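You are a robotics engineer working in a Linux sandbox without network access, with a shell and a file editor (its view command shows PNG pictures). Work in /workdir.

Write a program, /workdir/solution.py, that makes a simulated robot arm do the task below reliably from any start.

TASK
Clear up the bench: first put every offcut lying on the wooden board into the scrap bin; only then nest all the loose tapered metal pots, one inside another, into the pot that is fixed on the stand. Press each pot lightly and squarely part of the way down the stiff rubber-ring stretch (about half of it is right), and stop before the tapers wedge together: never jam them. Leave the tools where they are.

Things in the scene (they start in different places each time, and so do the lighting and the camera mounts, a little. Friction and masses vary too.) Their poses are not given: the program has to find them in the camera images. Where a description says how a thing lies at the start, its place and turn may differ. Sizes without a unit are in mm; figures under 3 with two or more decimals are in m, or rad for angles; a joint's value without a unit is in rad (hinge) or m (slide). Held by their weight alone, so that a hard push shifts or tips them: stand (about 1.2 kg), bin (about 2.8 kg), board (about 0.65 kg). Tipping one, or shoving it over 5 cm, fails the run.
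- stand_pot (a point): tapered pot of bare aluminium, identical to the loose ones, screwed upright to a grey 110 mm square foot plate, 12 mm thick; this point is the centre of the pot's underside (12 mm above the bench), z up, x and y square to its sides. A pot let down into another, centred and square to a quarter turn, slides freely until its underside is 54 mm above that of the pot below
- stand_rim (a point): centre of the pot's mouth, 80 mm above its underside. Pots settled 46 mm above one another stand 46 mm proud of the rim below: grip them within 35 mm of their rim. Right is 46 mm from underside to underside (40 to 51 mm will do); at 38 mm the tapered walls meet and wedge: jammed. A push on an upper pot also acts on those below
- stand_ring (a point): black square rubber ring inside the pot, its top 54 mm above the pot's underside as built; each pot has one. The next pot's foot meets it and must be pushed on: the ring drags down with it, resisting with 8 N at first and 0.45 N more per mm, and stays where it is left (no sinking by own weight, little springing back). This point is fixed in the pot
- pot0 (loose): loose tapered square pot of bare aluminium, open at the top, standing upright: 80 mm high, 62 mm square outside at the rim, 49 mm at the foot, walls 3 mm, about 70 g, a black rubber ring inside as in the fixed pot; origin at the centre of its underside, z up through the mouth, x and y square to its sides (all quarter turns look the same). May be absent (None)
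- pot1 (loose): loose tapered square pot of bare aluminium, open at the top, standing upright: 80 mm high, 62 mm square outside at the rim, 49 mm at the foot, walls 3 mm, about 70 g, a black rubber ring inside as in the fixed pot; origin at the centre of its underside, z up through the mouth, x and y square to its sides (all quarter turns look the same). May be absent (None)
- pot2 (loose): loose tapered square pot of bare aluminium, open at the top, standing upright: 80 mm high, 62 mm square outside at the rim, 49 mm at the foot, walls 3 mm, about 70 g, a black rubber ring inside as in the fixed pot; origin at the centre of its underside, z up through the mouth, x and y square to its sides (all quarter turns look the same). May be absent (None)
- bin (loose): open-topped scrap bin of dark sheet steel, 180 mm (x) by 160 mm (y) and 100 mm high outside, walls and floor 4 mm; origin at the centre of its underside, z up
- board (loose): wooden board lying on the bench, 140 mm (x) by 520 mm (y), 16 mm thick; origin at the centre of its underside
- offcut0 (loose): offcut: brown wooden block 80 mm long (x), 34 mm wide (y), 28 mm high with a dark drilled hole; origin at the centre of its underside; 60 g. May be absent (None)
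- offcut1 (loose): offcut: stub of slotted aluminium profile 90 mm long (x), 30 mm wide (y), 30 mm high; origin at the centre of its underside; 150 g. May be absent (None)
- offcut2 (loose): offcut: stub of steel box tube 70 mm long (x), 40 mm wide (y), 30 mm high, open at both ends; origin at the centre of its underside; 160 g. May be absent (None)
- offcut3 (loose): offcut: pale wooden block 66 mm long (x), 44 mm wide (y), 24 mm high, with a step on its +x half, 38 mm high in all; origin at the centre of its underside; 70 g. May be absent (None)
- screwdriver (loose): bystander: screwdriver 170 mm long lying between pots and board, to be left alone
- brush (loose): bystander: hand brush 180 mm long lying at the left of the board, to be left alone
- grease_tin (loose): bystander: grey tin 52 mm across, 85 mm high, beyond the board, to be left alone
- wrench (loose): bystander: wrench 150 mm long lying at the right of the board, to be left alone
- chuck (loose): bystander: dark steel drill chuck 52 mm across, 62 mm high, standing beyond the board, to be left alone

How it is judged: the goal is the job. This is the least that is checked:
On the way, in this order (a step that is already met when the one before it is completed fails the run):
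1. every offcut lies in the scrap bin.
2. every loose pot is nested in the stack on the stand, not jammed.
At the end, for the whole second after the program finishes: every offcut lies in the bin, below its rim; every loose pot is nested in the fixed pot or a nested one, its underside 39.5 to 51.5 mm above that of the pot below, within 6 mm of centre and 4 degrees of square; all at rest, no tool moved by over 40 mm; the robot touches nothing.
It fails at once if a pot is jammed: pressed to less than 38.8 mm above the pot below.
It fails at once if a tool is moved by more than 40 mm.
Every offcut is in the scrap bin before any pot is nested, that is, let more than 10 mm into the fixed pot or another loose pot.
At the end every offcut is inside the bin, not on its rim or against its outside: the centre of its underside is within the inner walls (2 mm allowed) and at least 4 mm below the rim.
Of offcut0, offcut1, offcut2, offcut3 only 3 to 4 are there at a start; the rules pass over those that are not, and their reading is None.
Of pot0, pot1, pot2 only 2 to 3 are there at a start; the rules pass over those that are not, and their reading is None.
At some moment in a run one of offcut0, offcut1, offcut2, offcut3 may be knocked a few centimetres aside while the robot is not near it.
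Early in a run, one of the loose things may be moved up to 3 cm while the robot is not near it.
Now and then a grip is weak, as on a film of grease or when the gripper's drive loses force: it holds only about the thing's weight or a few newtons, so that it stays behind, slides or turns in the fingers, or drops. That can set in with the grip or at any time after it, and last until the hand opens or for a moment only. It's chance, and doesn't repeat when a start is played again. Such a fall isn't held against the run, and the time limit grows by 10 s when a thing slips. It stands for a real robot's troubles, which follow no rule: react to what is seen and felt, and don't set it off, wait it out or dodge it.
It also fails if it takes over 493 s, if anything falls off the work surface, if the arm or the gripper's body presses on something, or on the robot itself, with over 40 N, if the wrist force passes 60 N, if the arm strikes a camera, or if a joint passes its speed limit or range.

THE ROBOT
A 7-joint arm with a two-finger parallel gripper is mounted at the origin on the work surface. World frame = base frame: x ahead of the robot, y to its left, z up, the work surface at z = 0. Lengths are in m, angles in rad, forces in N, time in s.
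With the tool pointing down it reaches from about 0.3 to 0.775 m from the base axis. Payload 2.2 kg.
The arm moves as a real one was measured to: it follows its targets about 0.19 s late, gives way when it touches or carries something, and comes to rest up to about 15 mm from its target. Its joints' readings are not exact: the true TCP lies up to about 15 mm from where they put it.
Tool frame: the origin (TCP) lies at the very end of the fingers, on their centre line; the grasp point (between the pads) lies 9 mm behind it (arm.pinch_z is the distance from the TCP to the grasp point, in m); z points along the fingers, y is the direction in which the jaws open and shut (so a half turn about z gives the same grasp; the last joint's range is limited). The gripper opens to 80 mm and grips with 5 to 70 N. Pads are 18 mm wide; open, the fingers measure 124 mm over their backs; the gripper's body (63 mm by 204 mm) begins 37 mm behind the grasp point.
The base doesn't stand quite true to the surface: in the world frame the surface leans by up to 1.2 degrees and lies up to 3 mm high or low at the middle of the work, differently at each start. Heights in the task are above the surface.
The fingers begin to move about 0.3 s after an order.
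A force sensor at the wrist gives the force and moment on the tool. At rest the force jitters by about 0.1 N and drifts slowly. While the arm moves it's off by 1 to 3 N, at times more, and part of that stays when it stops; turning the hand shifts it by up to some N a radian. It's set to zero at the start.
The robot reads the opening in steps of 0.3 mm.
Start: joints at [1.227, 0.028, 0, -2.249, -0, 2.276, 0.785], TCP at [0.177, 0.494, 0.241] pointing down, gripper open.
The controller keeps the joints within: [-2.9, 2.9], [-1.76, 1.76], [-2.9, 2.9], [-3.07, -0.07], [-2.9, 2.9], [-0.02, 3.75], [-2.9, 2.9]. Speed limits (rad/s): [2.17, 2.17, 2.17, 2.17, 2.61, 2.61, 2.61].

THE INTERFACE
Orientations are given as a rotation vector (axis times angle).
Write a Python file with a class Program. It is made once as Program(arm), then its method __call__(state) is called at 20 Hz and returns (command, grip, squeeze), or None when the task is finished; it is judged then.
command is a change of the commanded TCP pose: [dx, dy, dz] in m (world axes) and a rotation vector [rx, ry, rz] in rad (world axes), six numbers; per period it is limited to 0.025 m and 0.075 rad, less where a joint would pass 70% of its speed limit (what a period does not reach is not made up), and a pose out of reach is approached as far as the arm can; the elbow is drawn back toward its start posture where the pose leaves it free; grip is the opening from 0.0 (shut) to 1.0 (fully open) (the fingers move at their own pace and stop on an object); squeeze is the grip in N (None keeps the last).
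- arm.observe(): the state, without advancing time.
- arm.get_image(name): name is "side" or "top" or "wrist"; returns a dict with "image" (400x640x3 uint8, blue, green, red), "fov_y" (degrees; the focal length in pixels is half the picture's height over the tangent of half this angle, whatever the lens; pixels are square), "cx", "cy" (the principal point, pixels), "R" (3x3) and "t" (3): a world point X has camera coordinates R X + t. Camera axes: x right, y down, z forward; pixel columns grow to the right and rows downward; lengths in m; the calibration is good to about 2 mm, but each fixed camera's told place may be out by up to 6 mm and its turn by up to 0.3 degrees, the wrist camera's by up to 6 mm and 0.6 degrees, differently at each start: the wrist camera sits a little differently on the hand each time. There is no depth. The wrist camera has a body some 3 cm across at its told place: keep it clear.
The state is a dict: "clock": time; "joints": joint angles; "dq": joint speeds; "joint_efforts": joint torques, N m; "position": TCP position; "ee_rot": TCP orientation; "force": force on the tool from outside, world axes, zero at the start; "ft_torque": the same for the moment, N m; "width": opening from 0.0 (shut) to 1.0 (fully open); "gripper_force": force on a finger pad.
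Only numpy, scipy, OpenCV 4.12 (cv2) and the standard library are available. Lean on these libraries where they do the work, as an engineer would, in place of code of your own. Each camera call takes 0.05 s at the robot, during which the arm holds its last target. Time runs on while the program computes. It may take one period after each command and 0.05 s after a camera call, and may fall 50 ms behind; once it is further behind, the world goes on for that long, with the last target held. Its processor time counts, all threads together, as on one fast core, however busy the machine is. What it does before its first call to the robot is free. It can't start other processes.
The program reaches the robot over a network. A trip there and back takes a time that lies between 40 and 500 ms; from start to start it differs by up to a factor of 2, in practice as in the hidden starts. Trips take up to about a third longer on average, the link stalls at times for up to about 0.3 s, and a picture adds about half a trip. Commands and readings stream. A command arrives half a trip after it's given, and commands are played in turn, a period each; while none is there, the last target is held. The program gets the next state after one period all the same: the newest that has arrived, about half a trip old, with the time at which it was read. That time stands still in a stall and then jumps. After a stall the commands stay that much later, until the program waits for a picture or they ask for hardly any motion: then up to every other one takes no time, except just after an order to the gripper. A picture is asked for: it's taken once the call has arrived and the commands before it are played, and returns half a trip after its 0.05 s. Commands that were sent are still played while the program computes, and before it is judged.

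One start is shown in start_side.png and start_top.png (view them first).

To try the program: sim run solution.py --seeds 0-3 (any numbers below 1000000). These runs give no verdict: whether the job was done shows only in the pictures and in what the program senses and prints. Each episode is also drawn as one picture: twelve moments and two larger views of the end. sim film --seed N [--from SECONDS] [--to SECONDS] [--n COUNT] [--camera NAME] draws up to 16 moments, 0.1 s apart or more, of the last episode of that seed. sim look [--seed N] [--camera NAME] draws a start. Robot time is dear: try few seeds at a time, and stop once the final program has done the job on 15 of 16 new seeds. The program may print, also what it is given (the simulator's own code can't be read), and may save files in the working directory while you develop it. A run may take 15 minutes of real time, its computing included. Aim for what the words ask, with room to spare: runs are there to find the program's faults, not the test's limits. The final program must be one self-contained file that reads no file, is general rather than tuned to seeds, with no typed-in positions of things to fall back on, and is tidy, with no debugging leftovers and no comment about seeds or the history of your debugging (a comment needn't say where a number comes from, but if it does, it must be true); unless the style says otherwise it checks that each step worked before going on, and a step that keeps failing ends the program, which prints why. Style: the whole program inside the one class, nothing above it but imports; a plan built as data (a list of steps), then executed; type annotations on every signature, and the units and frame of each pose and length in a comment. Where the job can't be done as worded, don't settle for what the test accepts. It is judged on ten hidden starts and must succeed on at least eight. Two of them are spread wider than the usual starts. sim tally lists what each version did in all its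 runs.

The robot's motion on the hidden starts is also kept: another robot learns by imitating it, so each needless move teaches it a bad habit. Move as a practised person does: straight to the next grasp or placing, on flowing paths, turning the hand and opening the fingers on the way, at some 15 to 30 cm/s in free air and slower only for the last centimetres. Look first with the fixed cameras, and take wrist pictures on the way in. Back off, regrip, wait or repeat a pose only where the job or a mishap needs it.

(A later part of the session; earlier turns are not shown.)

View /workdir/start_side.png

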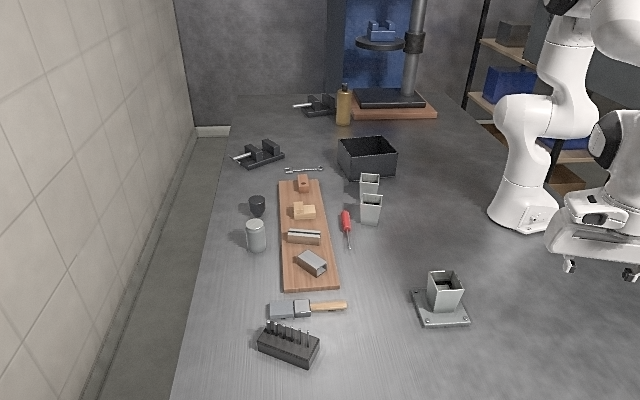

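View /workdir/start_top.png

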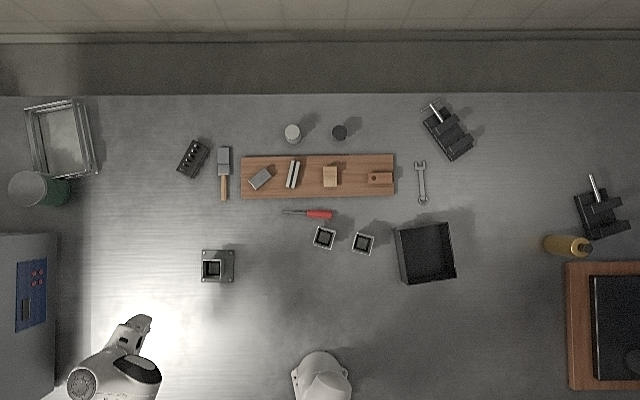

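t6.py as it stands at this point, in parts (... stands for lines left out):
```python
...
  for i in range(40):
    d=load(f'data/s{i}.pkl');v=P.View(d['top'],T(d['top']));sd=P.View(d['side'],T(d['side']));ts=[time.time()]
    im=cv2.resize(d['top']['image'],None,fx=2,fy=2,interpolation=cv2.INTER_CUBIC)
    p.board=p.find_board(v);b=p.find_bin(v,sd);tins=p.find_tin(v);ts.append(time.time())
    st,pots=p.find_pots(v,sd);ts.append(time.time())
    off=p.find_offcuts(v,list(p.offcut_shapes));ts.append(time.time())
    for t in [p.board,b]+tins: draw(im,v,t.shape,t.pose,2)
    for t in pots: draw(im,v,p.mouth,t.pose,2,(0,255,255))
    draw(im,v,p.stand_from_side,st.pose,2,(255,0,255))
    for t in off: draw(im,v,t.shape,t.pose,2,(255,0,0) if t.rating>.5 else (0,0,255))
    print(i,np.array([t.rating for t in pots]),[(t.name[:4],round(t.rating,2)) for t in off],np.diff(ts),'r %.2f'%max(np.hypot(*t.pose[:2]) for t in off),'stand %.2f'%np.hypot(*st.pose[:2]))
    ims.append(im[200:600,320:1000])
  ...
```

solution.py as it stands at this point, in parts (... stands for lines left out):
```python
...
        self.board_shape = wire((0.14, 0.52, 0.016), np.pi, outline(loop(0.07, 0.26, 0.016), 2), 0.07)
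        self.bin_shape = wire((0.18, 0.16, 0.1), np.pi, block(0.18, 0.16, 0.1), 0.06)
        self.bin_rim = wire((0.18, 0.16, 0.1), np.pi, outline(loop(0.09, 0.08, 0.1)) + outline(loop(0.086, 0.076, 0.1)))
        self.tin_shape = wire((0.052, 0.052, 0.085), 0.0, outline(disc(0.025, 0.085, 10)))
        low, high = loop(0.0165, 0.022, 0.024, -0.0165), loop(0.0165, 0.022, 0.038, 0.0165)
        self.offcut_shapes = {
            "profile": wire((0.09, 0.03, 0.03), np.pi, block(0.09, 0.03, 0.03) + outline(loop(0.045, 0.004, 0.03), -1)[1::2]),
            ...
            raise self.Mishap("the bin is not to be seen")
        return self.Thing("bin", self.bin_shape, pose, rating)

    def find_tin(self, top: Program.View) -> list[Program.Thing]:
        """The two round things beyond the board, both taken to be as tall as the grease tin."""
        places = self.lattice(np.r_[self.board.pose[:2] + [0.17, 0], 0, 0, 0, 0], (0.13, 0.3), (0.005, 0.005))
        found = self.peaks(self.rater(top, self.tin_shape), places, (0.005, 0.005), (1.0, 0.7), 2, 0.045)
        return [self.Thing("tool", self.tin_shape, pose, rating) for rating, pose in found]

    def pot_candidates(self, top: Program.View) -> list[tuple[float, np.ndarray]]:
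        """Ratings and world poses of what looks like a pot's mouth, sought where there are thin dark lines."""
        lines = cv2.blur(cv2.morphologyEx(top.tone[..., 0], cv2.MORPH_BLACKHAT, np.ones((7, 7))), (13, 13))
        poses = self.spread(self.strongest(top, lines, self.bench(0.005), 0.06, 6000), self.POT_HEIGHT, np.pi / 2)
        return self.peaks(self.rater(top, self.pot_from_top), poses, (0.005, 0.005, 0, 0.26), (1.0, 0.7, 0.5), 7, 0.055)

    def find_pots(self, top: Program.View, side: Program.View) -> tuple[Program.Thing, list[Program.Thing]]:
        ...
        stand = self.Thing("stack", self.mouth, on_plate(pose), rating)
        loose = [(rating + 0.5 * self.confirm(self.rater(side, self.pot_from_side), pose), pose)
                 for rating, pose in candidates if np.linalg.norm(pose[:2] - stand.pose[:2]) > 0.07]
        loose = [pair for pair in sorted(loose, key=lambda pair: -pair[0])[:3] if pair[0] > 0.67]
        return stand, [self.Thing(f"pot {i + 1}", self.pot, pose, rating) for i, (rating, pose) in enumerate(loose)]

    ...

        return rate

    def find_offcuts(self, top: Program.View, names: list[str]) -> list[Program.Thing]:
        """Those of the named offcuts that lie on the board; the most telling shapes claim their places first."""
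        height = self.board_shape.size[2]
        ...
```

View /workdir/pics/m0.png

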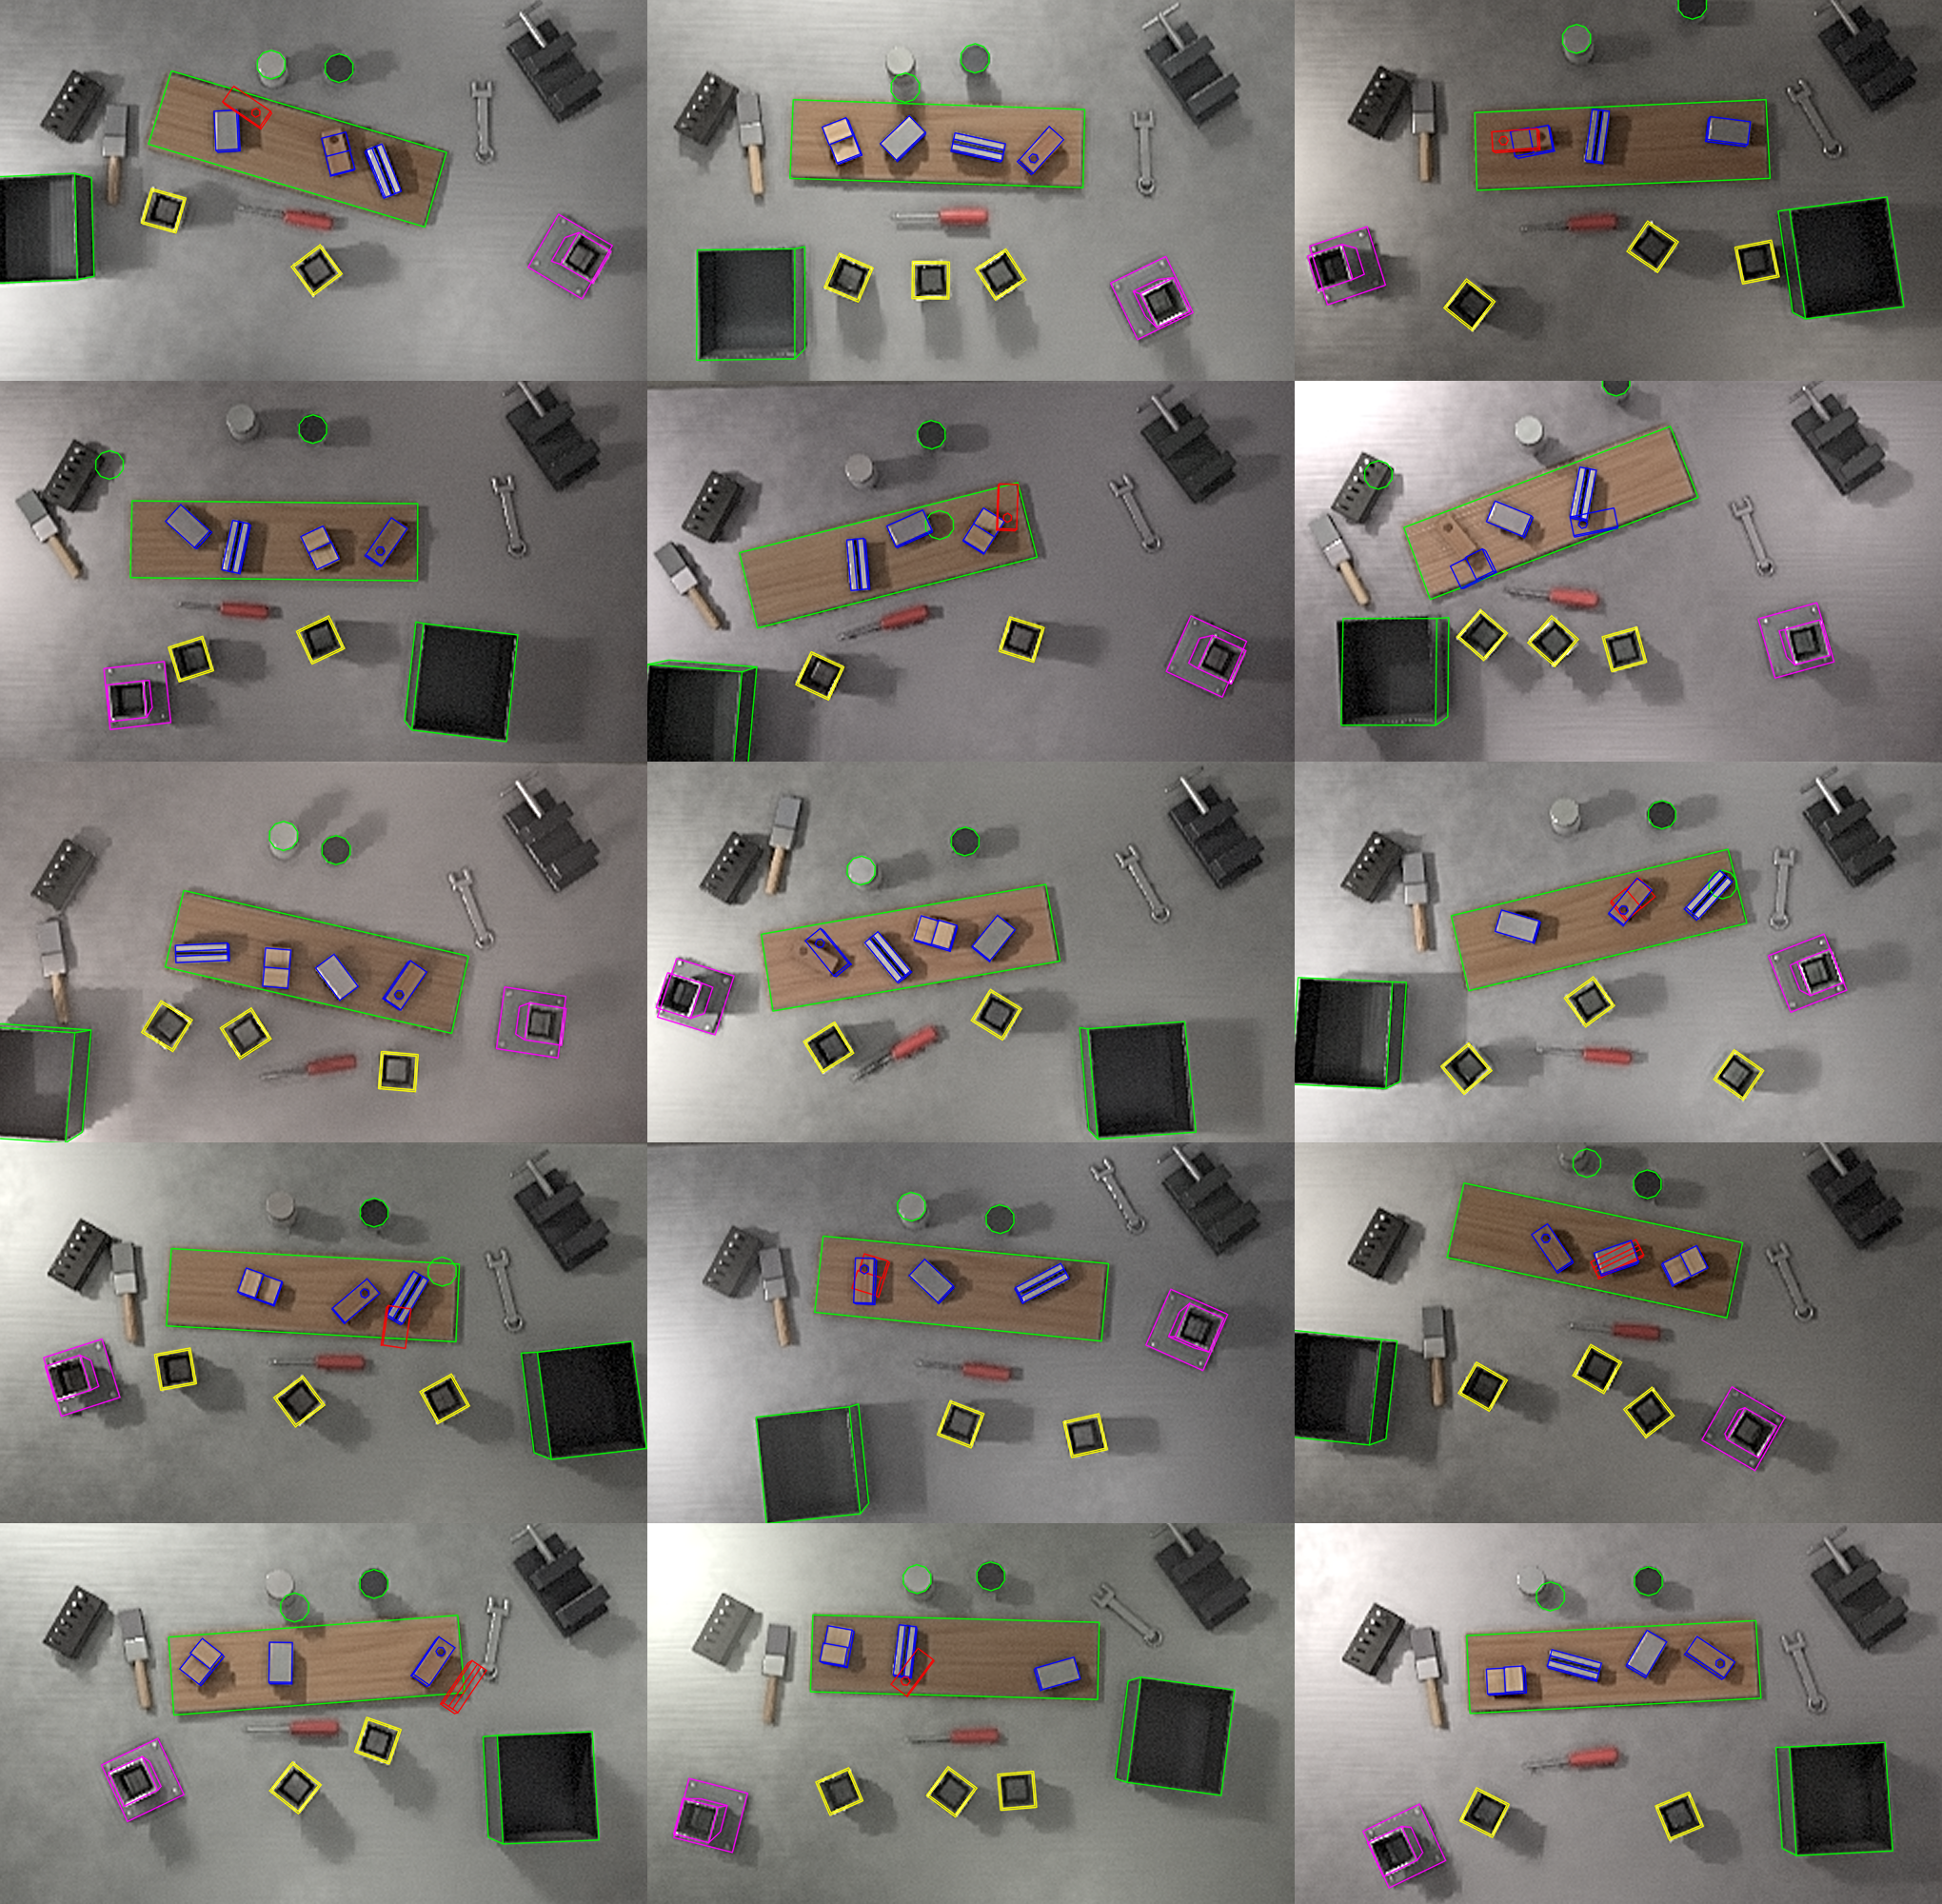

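```bash
cd /workdir; python3 - <<'E'
s=open('solution.py').read()
a=s.index("    def find_tin(");b=s.index("    def pot_candidates")
s=s[:a]+'''    def find_tools(self, top: Program.View, side: Program.View) -> list[Program.Thing]:
        """The pale tin and the dark chuck beyond the board, the only tools tall enough to be in the hand's way."""
        places = self.lattice(np.r_[self.board.pose[:2] + [0.2, 0], 0, 0, 0, 0], (0.16, 0.24), (0.005, 0.005))
        places = places[~self.over(self.board, places, 0.025)]
        tools = []
        for name, shape in self.tool_shapes.items():
            found = self.peaks(self.rater(top, shape), places, (0.005, 0.005), (1.0, 0.7), 3, 0.03)
            rating, pose = max(found, key=lambda pair: pair[0] + self.confirm(self.rater(side, shape), pair[1]))
            tools.append(self.Thing(name, shape, pose, rating))
        return tools

    def over(self, thing: Program.Thing, places: np.ndarray, margin: float) -> np.ndarray:
        """Which of the places (..., 2 or more), m, world frame, lie within a thing's outline widened by a margin."""
        inside = (places[..., :2] - thing.pose[:2]) @ self.frame(thing.pose)[:2, :2]
        return (np.abs(inside) < np.array(thing.shape.size[:2]) / 2 + margin).all(-1)

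'''+s[b:]
s=s.replace('''        self.tin_shape = wire((0.052, 0.052, 0.085), 0.0, outline(disc(0.025, 0.085, 10)))
''','''        self.tool_shapes = {"tin": wire((0.052, 0.052, 0.085), 0.0, outline(disc(0.025, 0.085, 10), 1)),
                            "chuck": wire((0.052, 0.052, 0.062), 0.0, outline(disc(0.025, 0.062, 10), -1))}
''')
s=s.replace('''        poses = self.spread(self.strongest(top, lines, self.bench(0.005), 0.06, 6000), self.POT_HEIGHT, np.pi / 2)
''','''        places = self.bench(0.005)
        places = places[~self.over(self.bin, places, 0.015) & ~self.over(self.board, places, 0.0)]
        poses = self.spread(self.strongest(top, lines, places, 0.06, 5000), self.POT_HEIGHT, np.pi / 2)
''')
s=s.replace("if pair[0] > 0.67]","if pair[0] > 0.4]")
a=s.index("    def find_offcuts(")
s=s[:a]+'''    def find_offcuts(self, top: Program.View, side: Program.View, names: list[str]) -> list[Program.Thing]:
        """Those of the named offcuts that lie on the board; the best matches claim their places first."""
        height = self.board_shape.size[2]
        places = self.put(self.board.pose, self.lattice(np.zeros(6), (0.06, 0.25), (0.003, 0.003))[:, :3] + [0, 0, height])
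        ground = float(np.median(top.sample(top.tone, top.project(places))[:, 0]))
        busy = cv2.blur(np.abs(top.slope(1.0)).sum(-1), (15, 15))
        light = cv2.GaussianBlur(top.tone[..., 0], (0, 0), 0.6)
        ring = cv2.circle(np.zeros((9, 9), np.uint8), (4, 4), 4, 1)
        holes = (cv2.erode(light, ring) - cv2.blur(light, (3, 3))) * (cv2.erode(top.tone[..., 1], ring) > 0.15)
        candidates = []
        for name in names:
            shape = self.offcut_shapes[name]
            if name == "drilled block":                                  # sought around its hole
                poses = self.spread(self.strongest(top, holes, places, height + shape.size[2], 40), height, shape.turn, 0.13)
                poses[:, :2] -= 0.02 * np.c_[np.cos(poses[:, 3]), np.sin(poses[:, 3])]
            else:
                poses = self.spread(self.strongest(top, busy, places[::2], height + shape.size[2], 1500), height, shape.turn)
            rate = self.offcut_rater(top, name, shape, ground + 0.2 * (name == "stepped block"))
            for rating, pose in self.peaks(rate, poses, (0.004, 0.004, 0, 0.2), (1.0, 0.7, 0.5), 3, 0.04):
                total = rating + 0.5 * self.confirm(self.offcut_rater(side, name, shape), pose)
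                if name == "drilled block":
                    hole = top.project(self.put(pose, np.array([[0.02, 0, shape.size[2]]])))
                    total += float(np.clip(top.sample(cv2.dilate(holes, None), hole).item() - 0.1, -0.2, 0.2))
                candidates.append((total, self.Thing(name, shape, pose, total)))
        found: list[Program.Thing] = []
        for total, thing in sorted(candidates, key=lambda pair: -pair[0]):
            if total > 0.4 and all(thing.name != other.name and not self.over(other, thing.pose, 0.025) for other in found):
                found.append(thing)
        return found
'''
open('solution.py','w').write(s)
s=open('t6.py').read()
s=s.replace("b=p.find_bin(v,sd);tins=p.find_tin(v)","b=p.bin=p.find_bin(v,sd);tins=p.find_tools(v,sd)").replace("find_offcuts(v,","find_offcuts(v,sd,").replace("t.rating>.5","t.rating>.8")
open('t6.py','w').write(s)
E
export OMP_NUM_THREADS=1 OPENBLAS_NUM_THREADS=1; python3 t6.py
```

View /workdir/pics/m0.png

View /workdir/pics/m1.png

```text
0 [1.09 1.06 0.49] [('dril', 1.24), ('prof', 1.17), ('tube', 1.1)] [0.2  0.19 0.17] r 0.69 stand 0.66
1 [0.92 0.91 0.88] [('prof', 1.15), ('tube', 1.15), ('step', 1.13), ('dril', 1.1)] [0.22 0.17 0.19] r 0.69 stand 0.54
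2 [1.03 0.98 0.96] [('dril', 1.21), ('prof', 1.11), ('tube', 1.05)] [0.23 0.2  0.22] r 0.70 stand 0.64
3 [0.93 0.88 0.5 ] [('prof', 1.16), ('dril', 1.07), ('tube', 1.05), ('step', 1.02)] [0.2  0.17 0.16] r 0.66 stand 0.44
4 [1.1  1.04 0.48] [('prof', 1.1), ('tube', 1.04), ('step', 0.96)] [0.2  0.18 0.16] r 0.67 stand 0.63
5 [1.09 1.05 0.95] [('prof', 1.17), ('tube', 1.1), ('dril', 0.96)] [0.19 0.17 0.16] r 0.71 stand 0.57
6 [0.96 0.92 0.9 ] [('prof', 1.17), ('dril', 1.16), ('tube', 1.12), ('step', 1.09)] [0.21 0.18 0.19] r 0.61 stand 0.63
7 [1.02 0.97 0.49] [('prof', 1.15), ('step', 1.09), ('tube', 1.09), ('dril', 0.96)] [0.21 0.19 0.18] r 0.62 stand 0.68
8 [1.1  0.92 0.85] [('prof', 1.16), ('tube', 1.15), ('dril', 1.14), ('step', 0.57)] [0.21 0.18 0.19] r 0.71 stand 0.66
9 [0.94 0.91 0.82] [('prof', 1.12), ('dril', 1.11), ('step', 0.98)] [0.21 0.18 0.21] r 0.68 stand 0.65
10 [0.96 0.94 0.42] [('prof', 1.12), ('dril', 1.09), ('tube', 1.04)] [0.23 0.2  0.2 ] r 0.70 stand 0.69
11 [0.93 0.91 0.83] [('dril', 1.16), ('step', 1.1), ('tube', 1.1), ('prof', 0.41)] [0.19 0.19 0.19] r 0.73 stand 0.45
12 [1.05 1.05 0.5 ] [('dril', 1.13), ('tube', 1.08), ('step', 0.91), ('prof', 0.48)] [0.2  0.18 0.16] r 0.69 stand 0.53
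13 [0.91 0.84 0.83] [('prof', 1.18), ('tube', 1.11), ('step', 0.98)] [0.22 0.18 0.2 ] r 0.73 stand 0.60
14 [0.97 0.86 0.55] [('prof', 1.18), ('dril', 1.16), ('tube', 1.11), ('step', 1.09)] [0.21 0.19 0.18] r 0.71 stand 0.51
15 [0.87 0.83 0.44] [('prof', 1.11), ('tube', 1.09), ('dril', 1.04), ('step', 0.89)] [0.19 0.18 0.17] r 0.67 stand 0.51
16 [1.12 1.09 1.04] [('dril', 1.29), ('tube', 1.09), ('step', 1.05), ('prof', 0.43)] [0.21 0.17 0.18] r 0.71 stand 0.48
17 [1.05 1.03 1.01] [('prof', 1.13), ('step', 1.05), ('tube', 1.04), ('dril', 0.83)] [0.21 0.21 0.21] r 0.67 stand 0.59
18 [0.99 0.93 0.45] [('prof', 1.12), ('tube', 1.09), ('step', 0.95)] [0.21 0.17 0.17] r 0.70 stand 0.62
19 [1.1  1.04 0.98] [('dril', 1.19), ('prof', 1.15), ('tube', 1.04), ('step', 1.01)] [0.2  0.19 0.21] r 0.71 stand 0.50
20 [0.95 0.87 0.51] [('dril', 1.14), ('prof', 1.1), ('step', 0.99)] [0.23 0.21 0.22] r 0.68 stand 0.58
21 [0.87 0.84 0.47] [('prof', 1.12), ('tube', 1.03), ('step', 0.93)] [0.25 0.21 0.2 ] r 0.72 stand 0.58
22 [1.06 0.97 0.71] [('dril', 1.23), ('prof', 1.17), ('tube', 1.13)] [0.23 0.21 0.2 ] r 0.63 stand 0.54
23 [1.07 1.05 0.91] [('prof', 1.16), ('step', 1.08), ('dril', 1.07), ('tube', 0.41)] [0.24 0.18 0.19] r 0.76 stand 0.54
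24 [1.09 1.07 0.95] [('dril', 1.19), ('prof', 1.15), ('tube', 1.1), ('step', 1.06)] [0.22 0.19 0.18] r 0.70 stand 0.53
25 [0.97 0.94 0.92] [('prof', 1.13), ('dril', 1.13), ('step', 1.05), ('tube', 1.01)] [0.25 0.19 0.19] r 0.70 stand 0.53
26 [1.06 1.01 0.94] [('prof', 1.15), ('step', 1.03), ('tube', 1.02), ('dril', 0.41)] [0.21 0.18 0.18] r 0.71 stand 0.57
27 [0.93 0.88 0.87] [('dril', 1.17), ('prof', 1.15), ('tube', 1.12), ('step', 1.07)] [0.2  0.17 0.17] r 0.68 stand 0.56
28 [1.17 1.11 0.43] [('prof', 1.2), ('dril', 1.18), ('tube', 1.09)] [0.19 0.19 0.15] r 0.67 stand 0.57
29 [0.99 0.95 0.89] [('dril', 1.19), ('prof', 1.16), ('tube', 1.1), ('step', 0.97)] [0.19 0.17 0.22] r 0.70 stand 0.49
30 [0.88 0.86 0.44] [('dril', 1.23), ('prof', 1.15), ('tube', 1.13), ('step', 0.98)] [0.2  0.18 0.19] r 0.69 stand 0.53
31 [0.94 0.91 0.84] [('prof', 1.17), ('tube', 1.11), ('dril', 1.05), ('step', 1.03)] [0.21 0.21 0.22] r 0.71 stand 0.50
32 [1.04 1.01 0.49] [('dril', 1.15), ('tube', 1.1), ('step', 0.98)] [0.24 0.19 0.23] r 0.65 stand 0.51
33 [1.03 0.77 0.42] [('dril', 1.13), ('prof', 1.1), ('tube', 1.08), ('step', 1.01)] [0.21 0.22 0.2 ] r 0.63 stand 0.59
34 [1.09 1.07 0.4 ] [('dril', 1.22), ('prof', 1.13), ('tube', 1.07)] [0.23 0.19 0.2 ] r 0.71 stand 0.62
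35 [1.09 1.03 0.99] [('dril', 1.2), ('prof', 1.15), ('tube', 1.05), ('step', 1.0)] [0.25 0.21 0.23] r 0.71 stand 0.61
36 [1.   0.98 0.45] [('tube', 1.15), ('prof', 1.15), ('dril', 1.05), ('step', 0.91)] [0.2  0.19 0.22] r 0.68 stand 0.66
37 [1.19 0.94 0.48] [('dril', 1.26), ('prof', 1.19), ('step', 1.05), ('tube', 0.99)] [0.23 0.19 0.17] r 0.66 stand 0.52
38 [0.97 0.92 0.41] [('dril', 1.2), ('prof', 1.12), ('tube', 1.11), ('step', 1.09)] [0.2  0.21 0.21] r 0.60 stand 0.61
39 [1.   0.92 0.78] [('prof', 1.17), ('dril', 1.13), ('step', 1.06)] [0.2  0.21 0.23] r 0.67 stand 0.58
```

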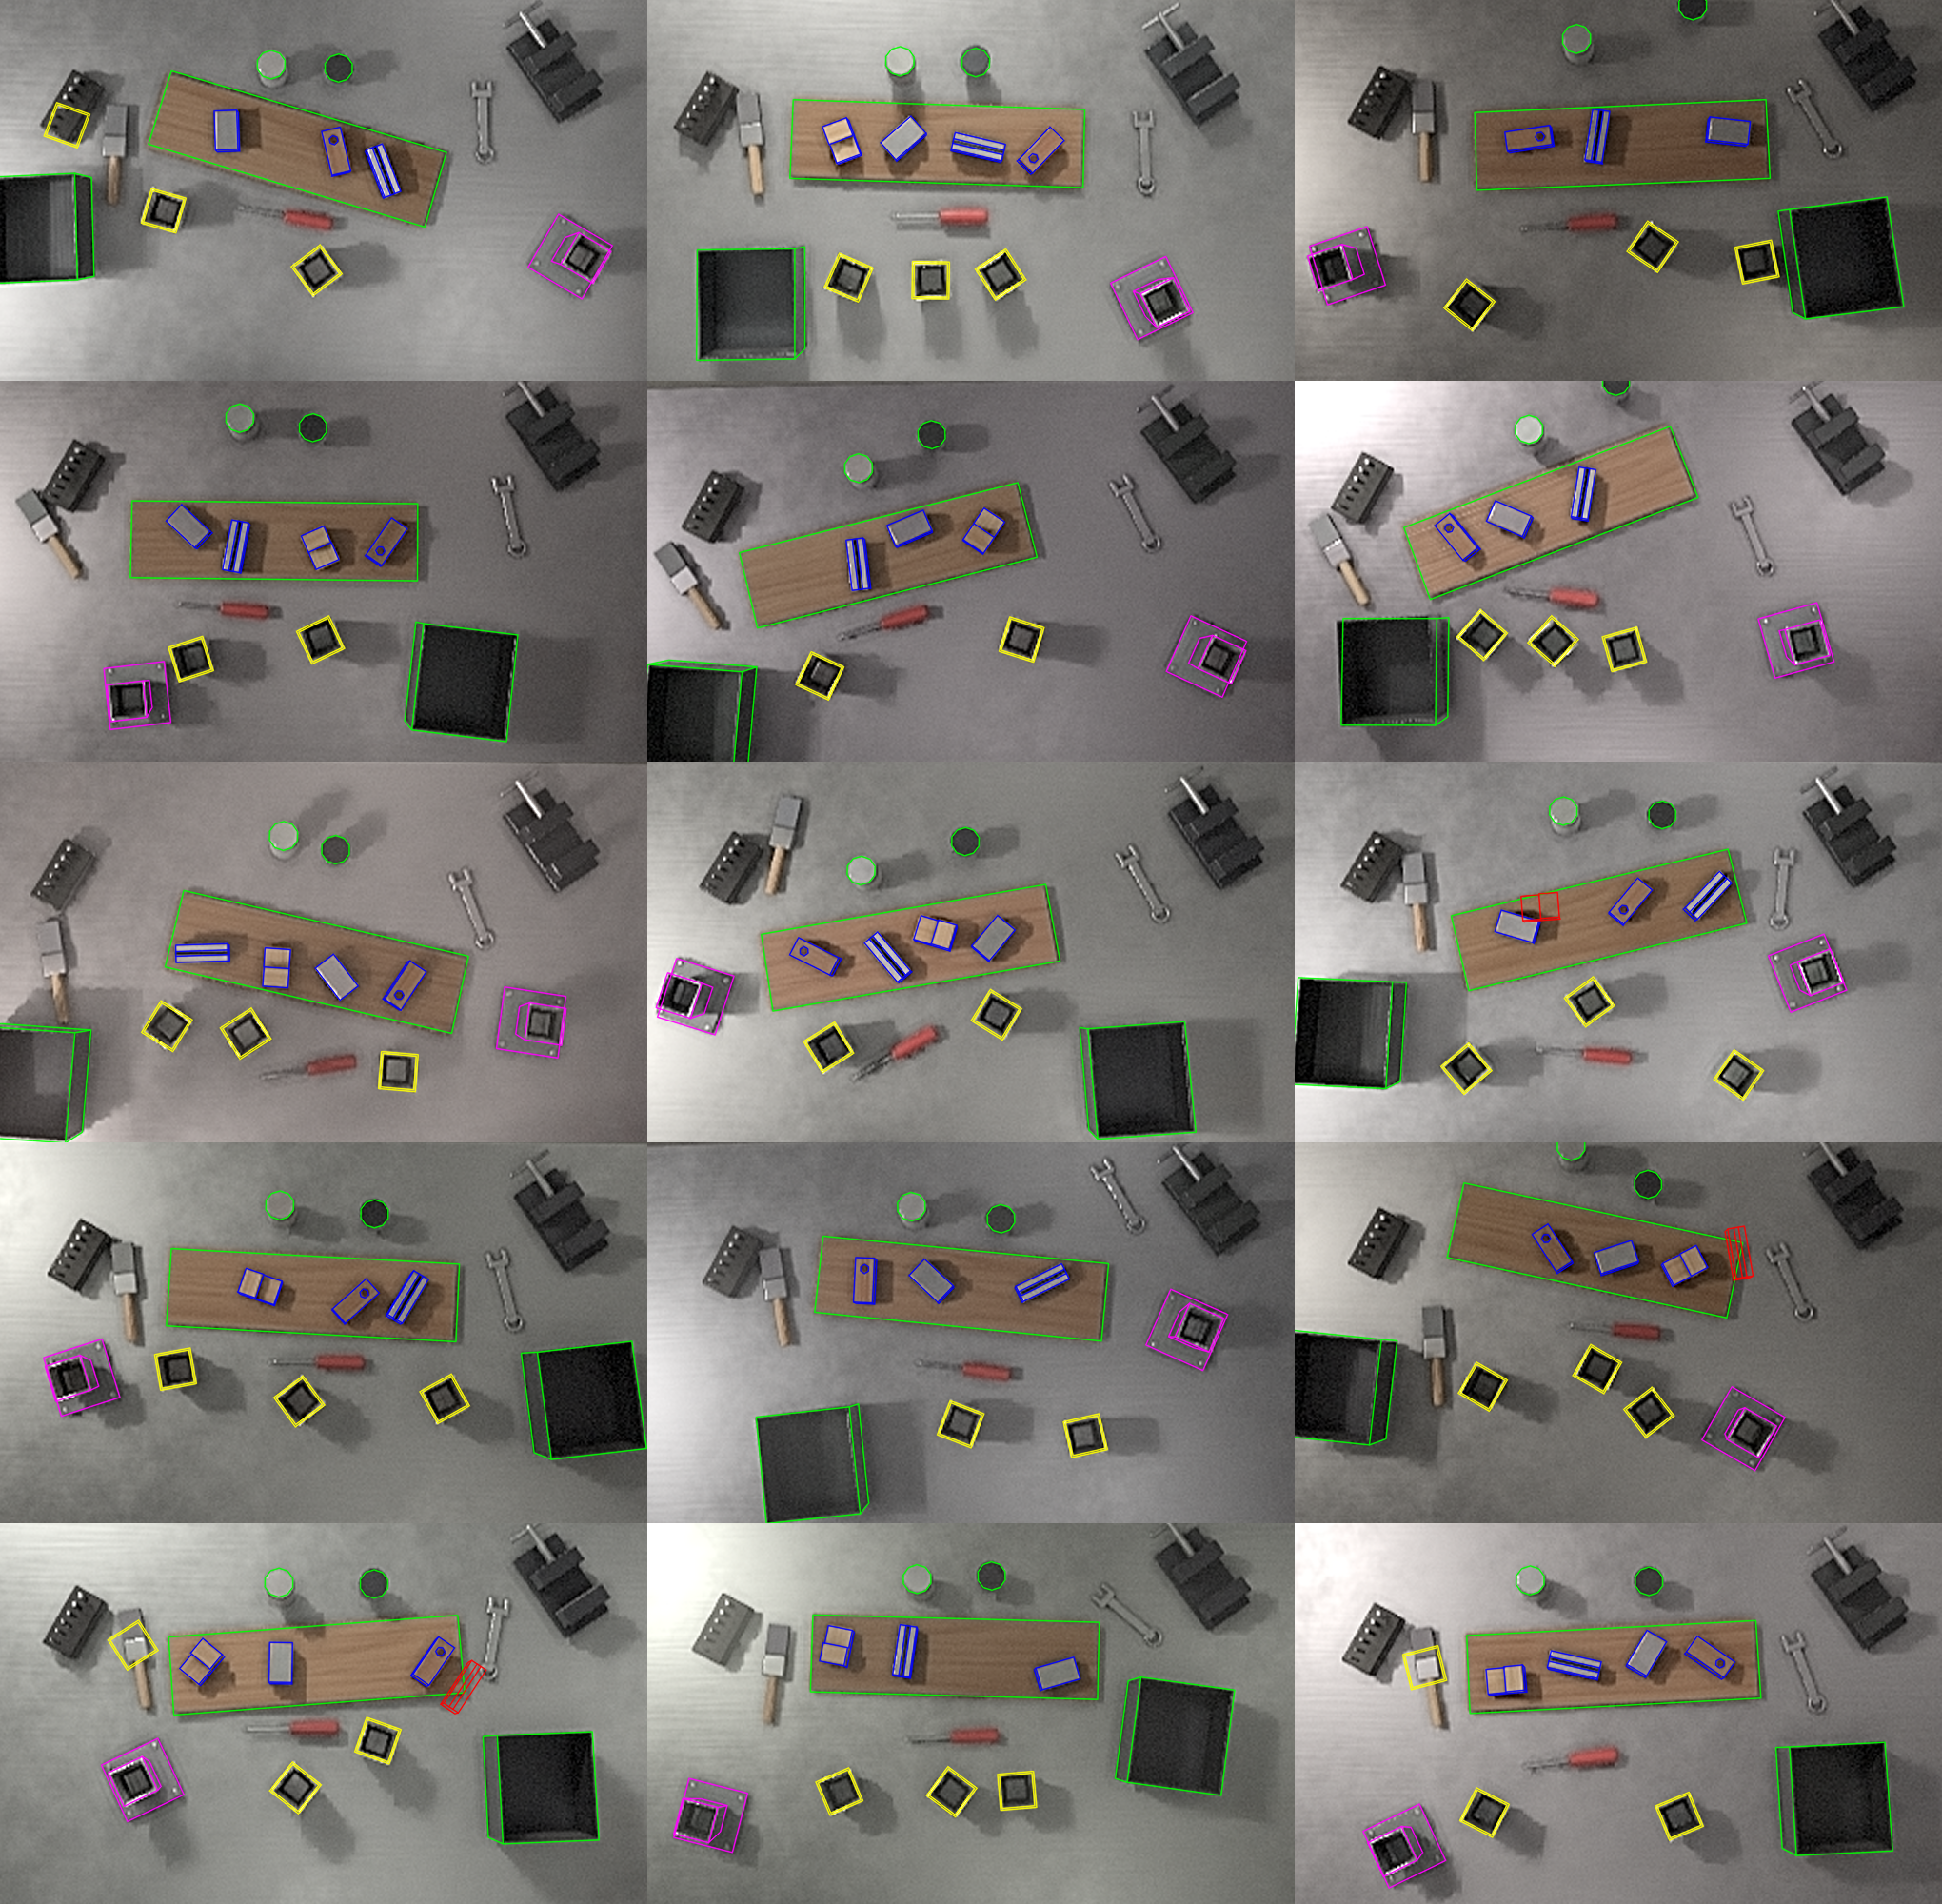

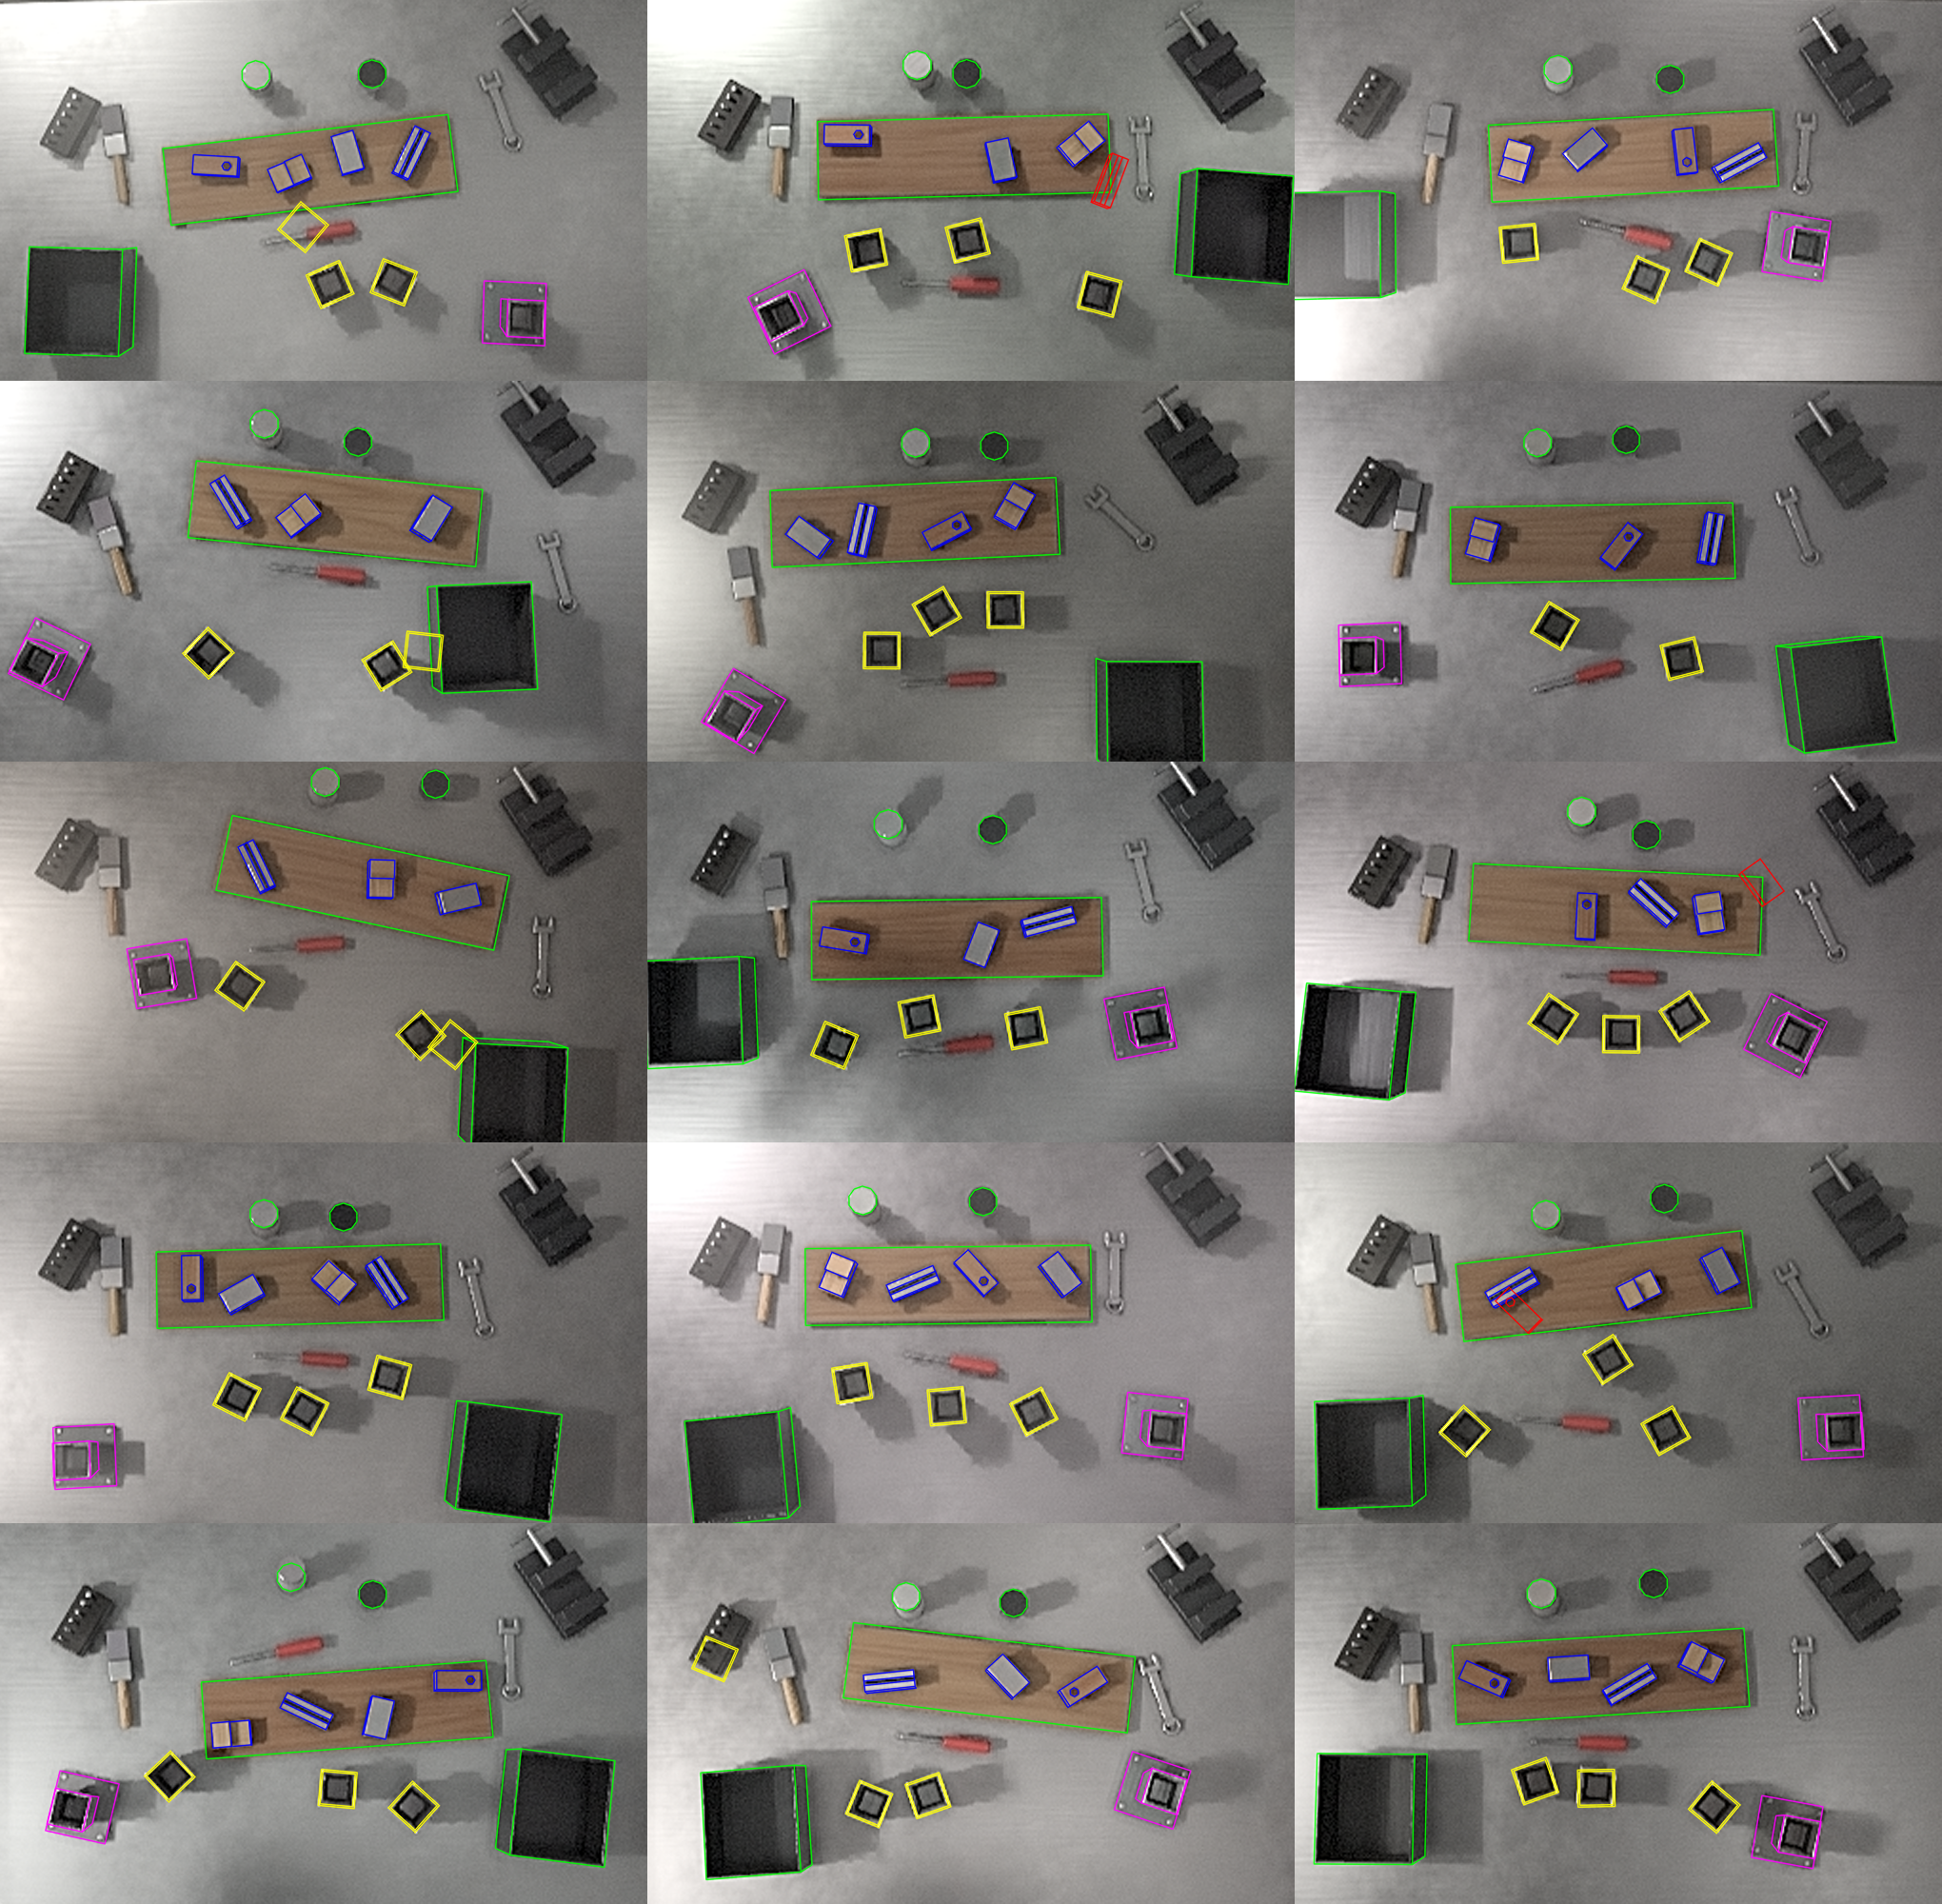

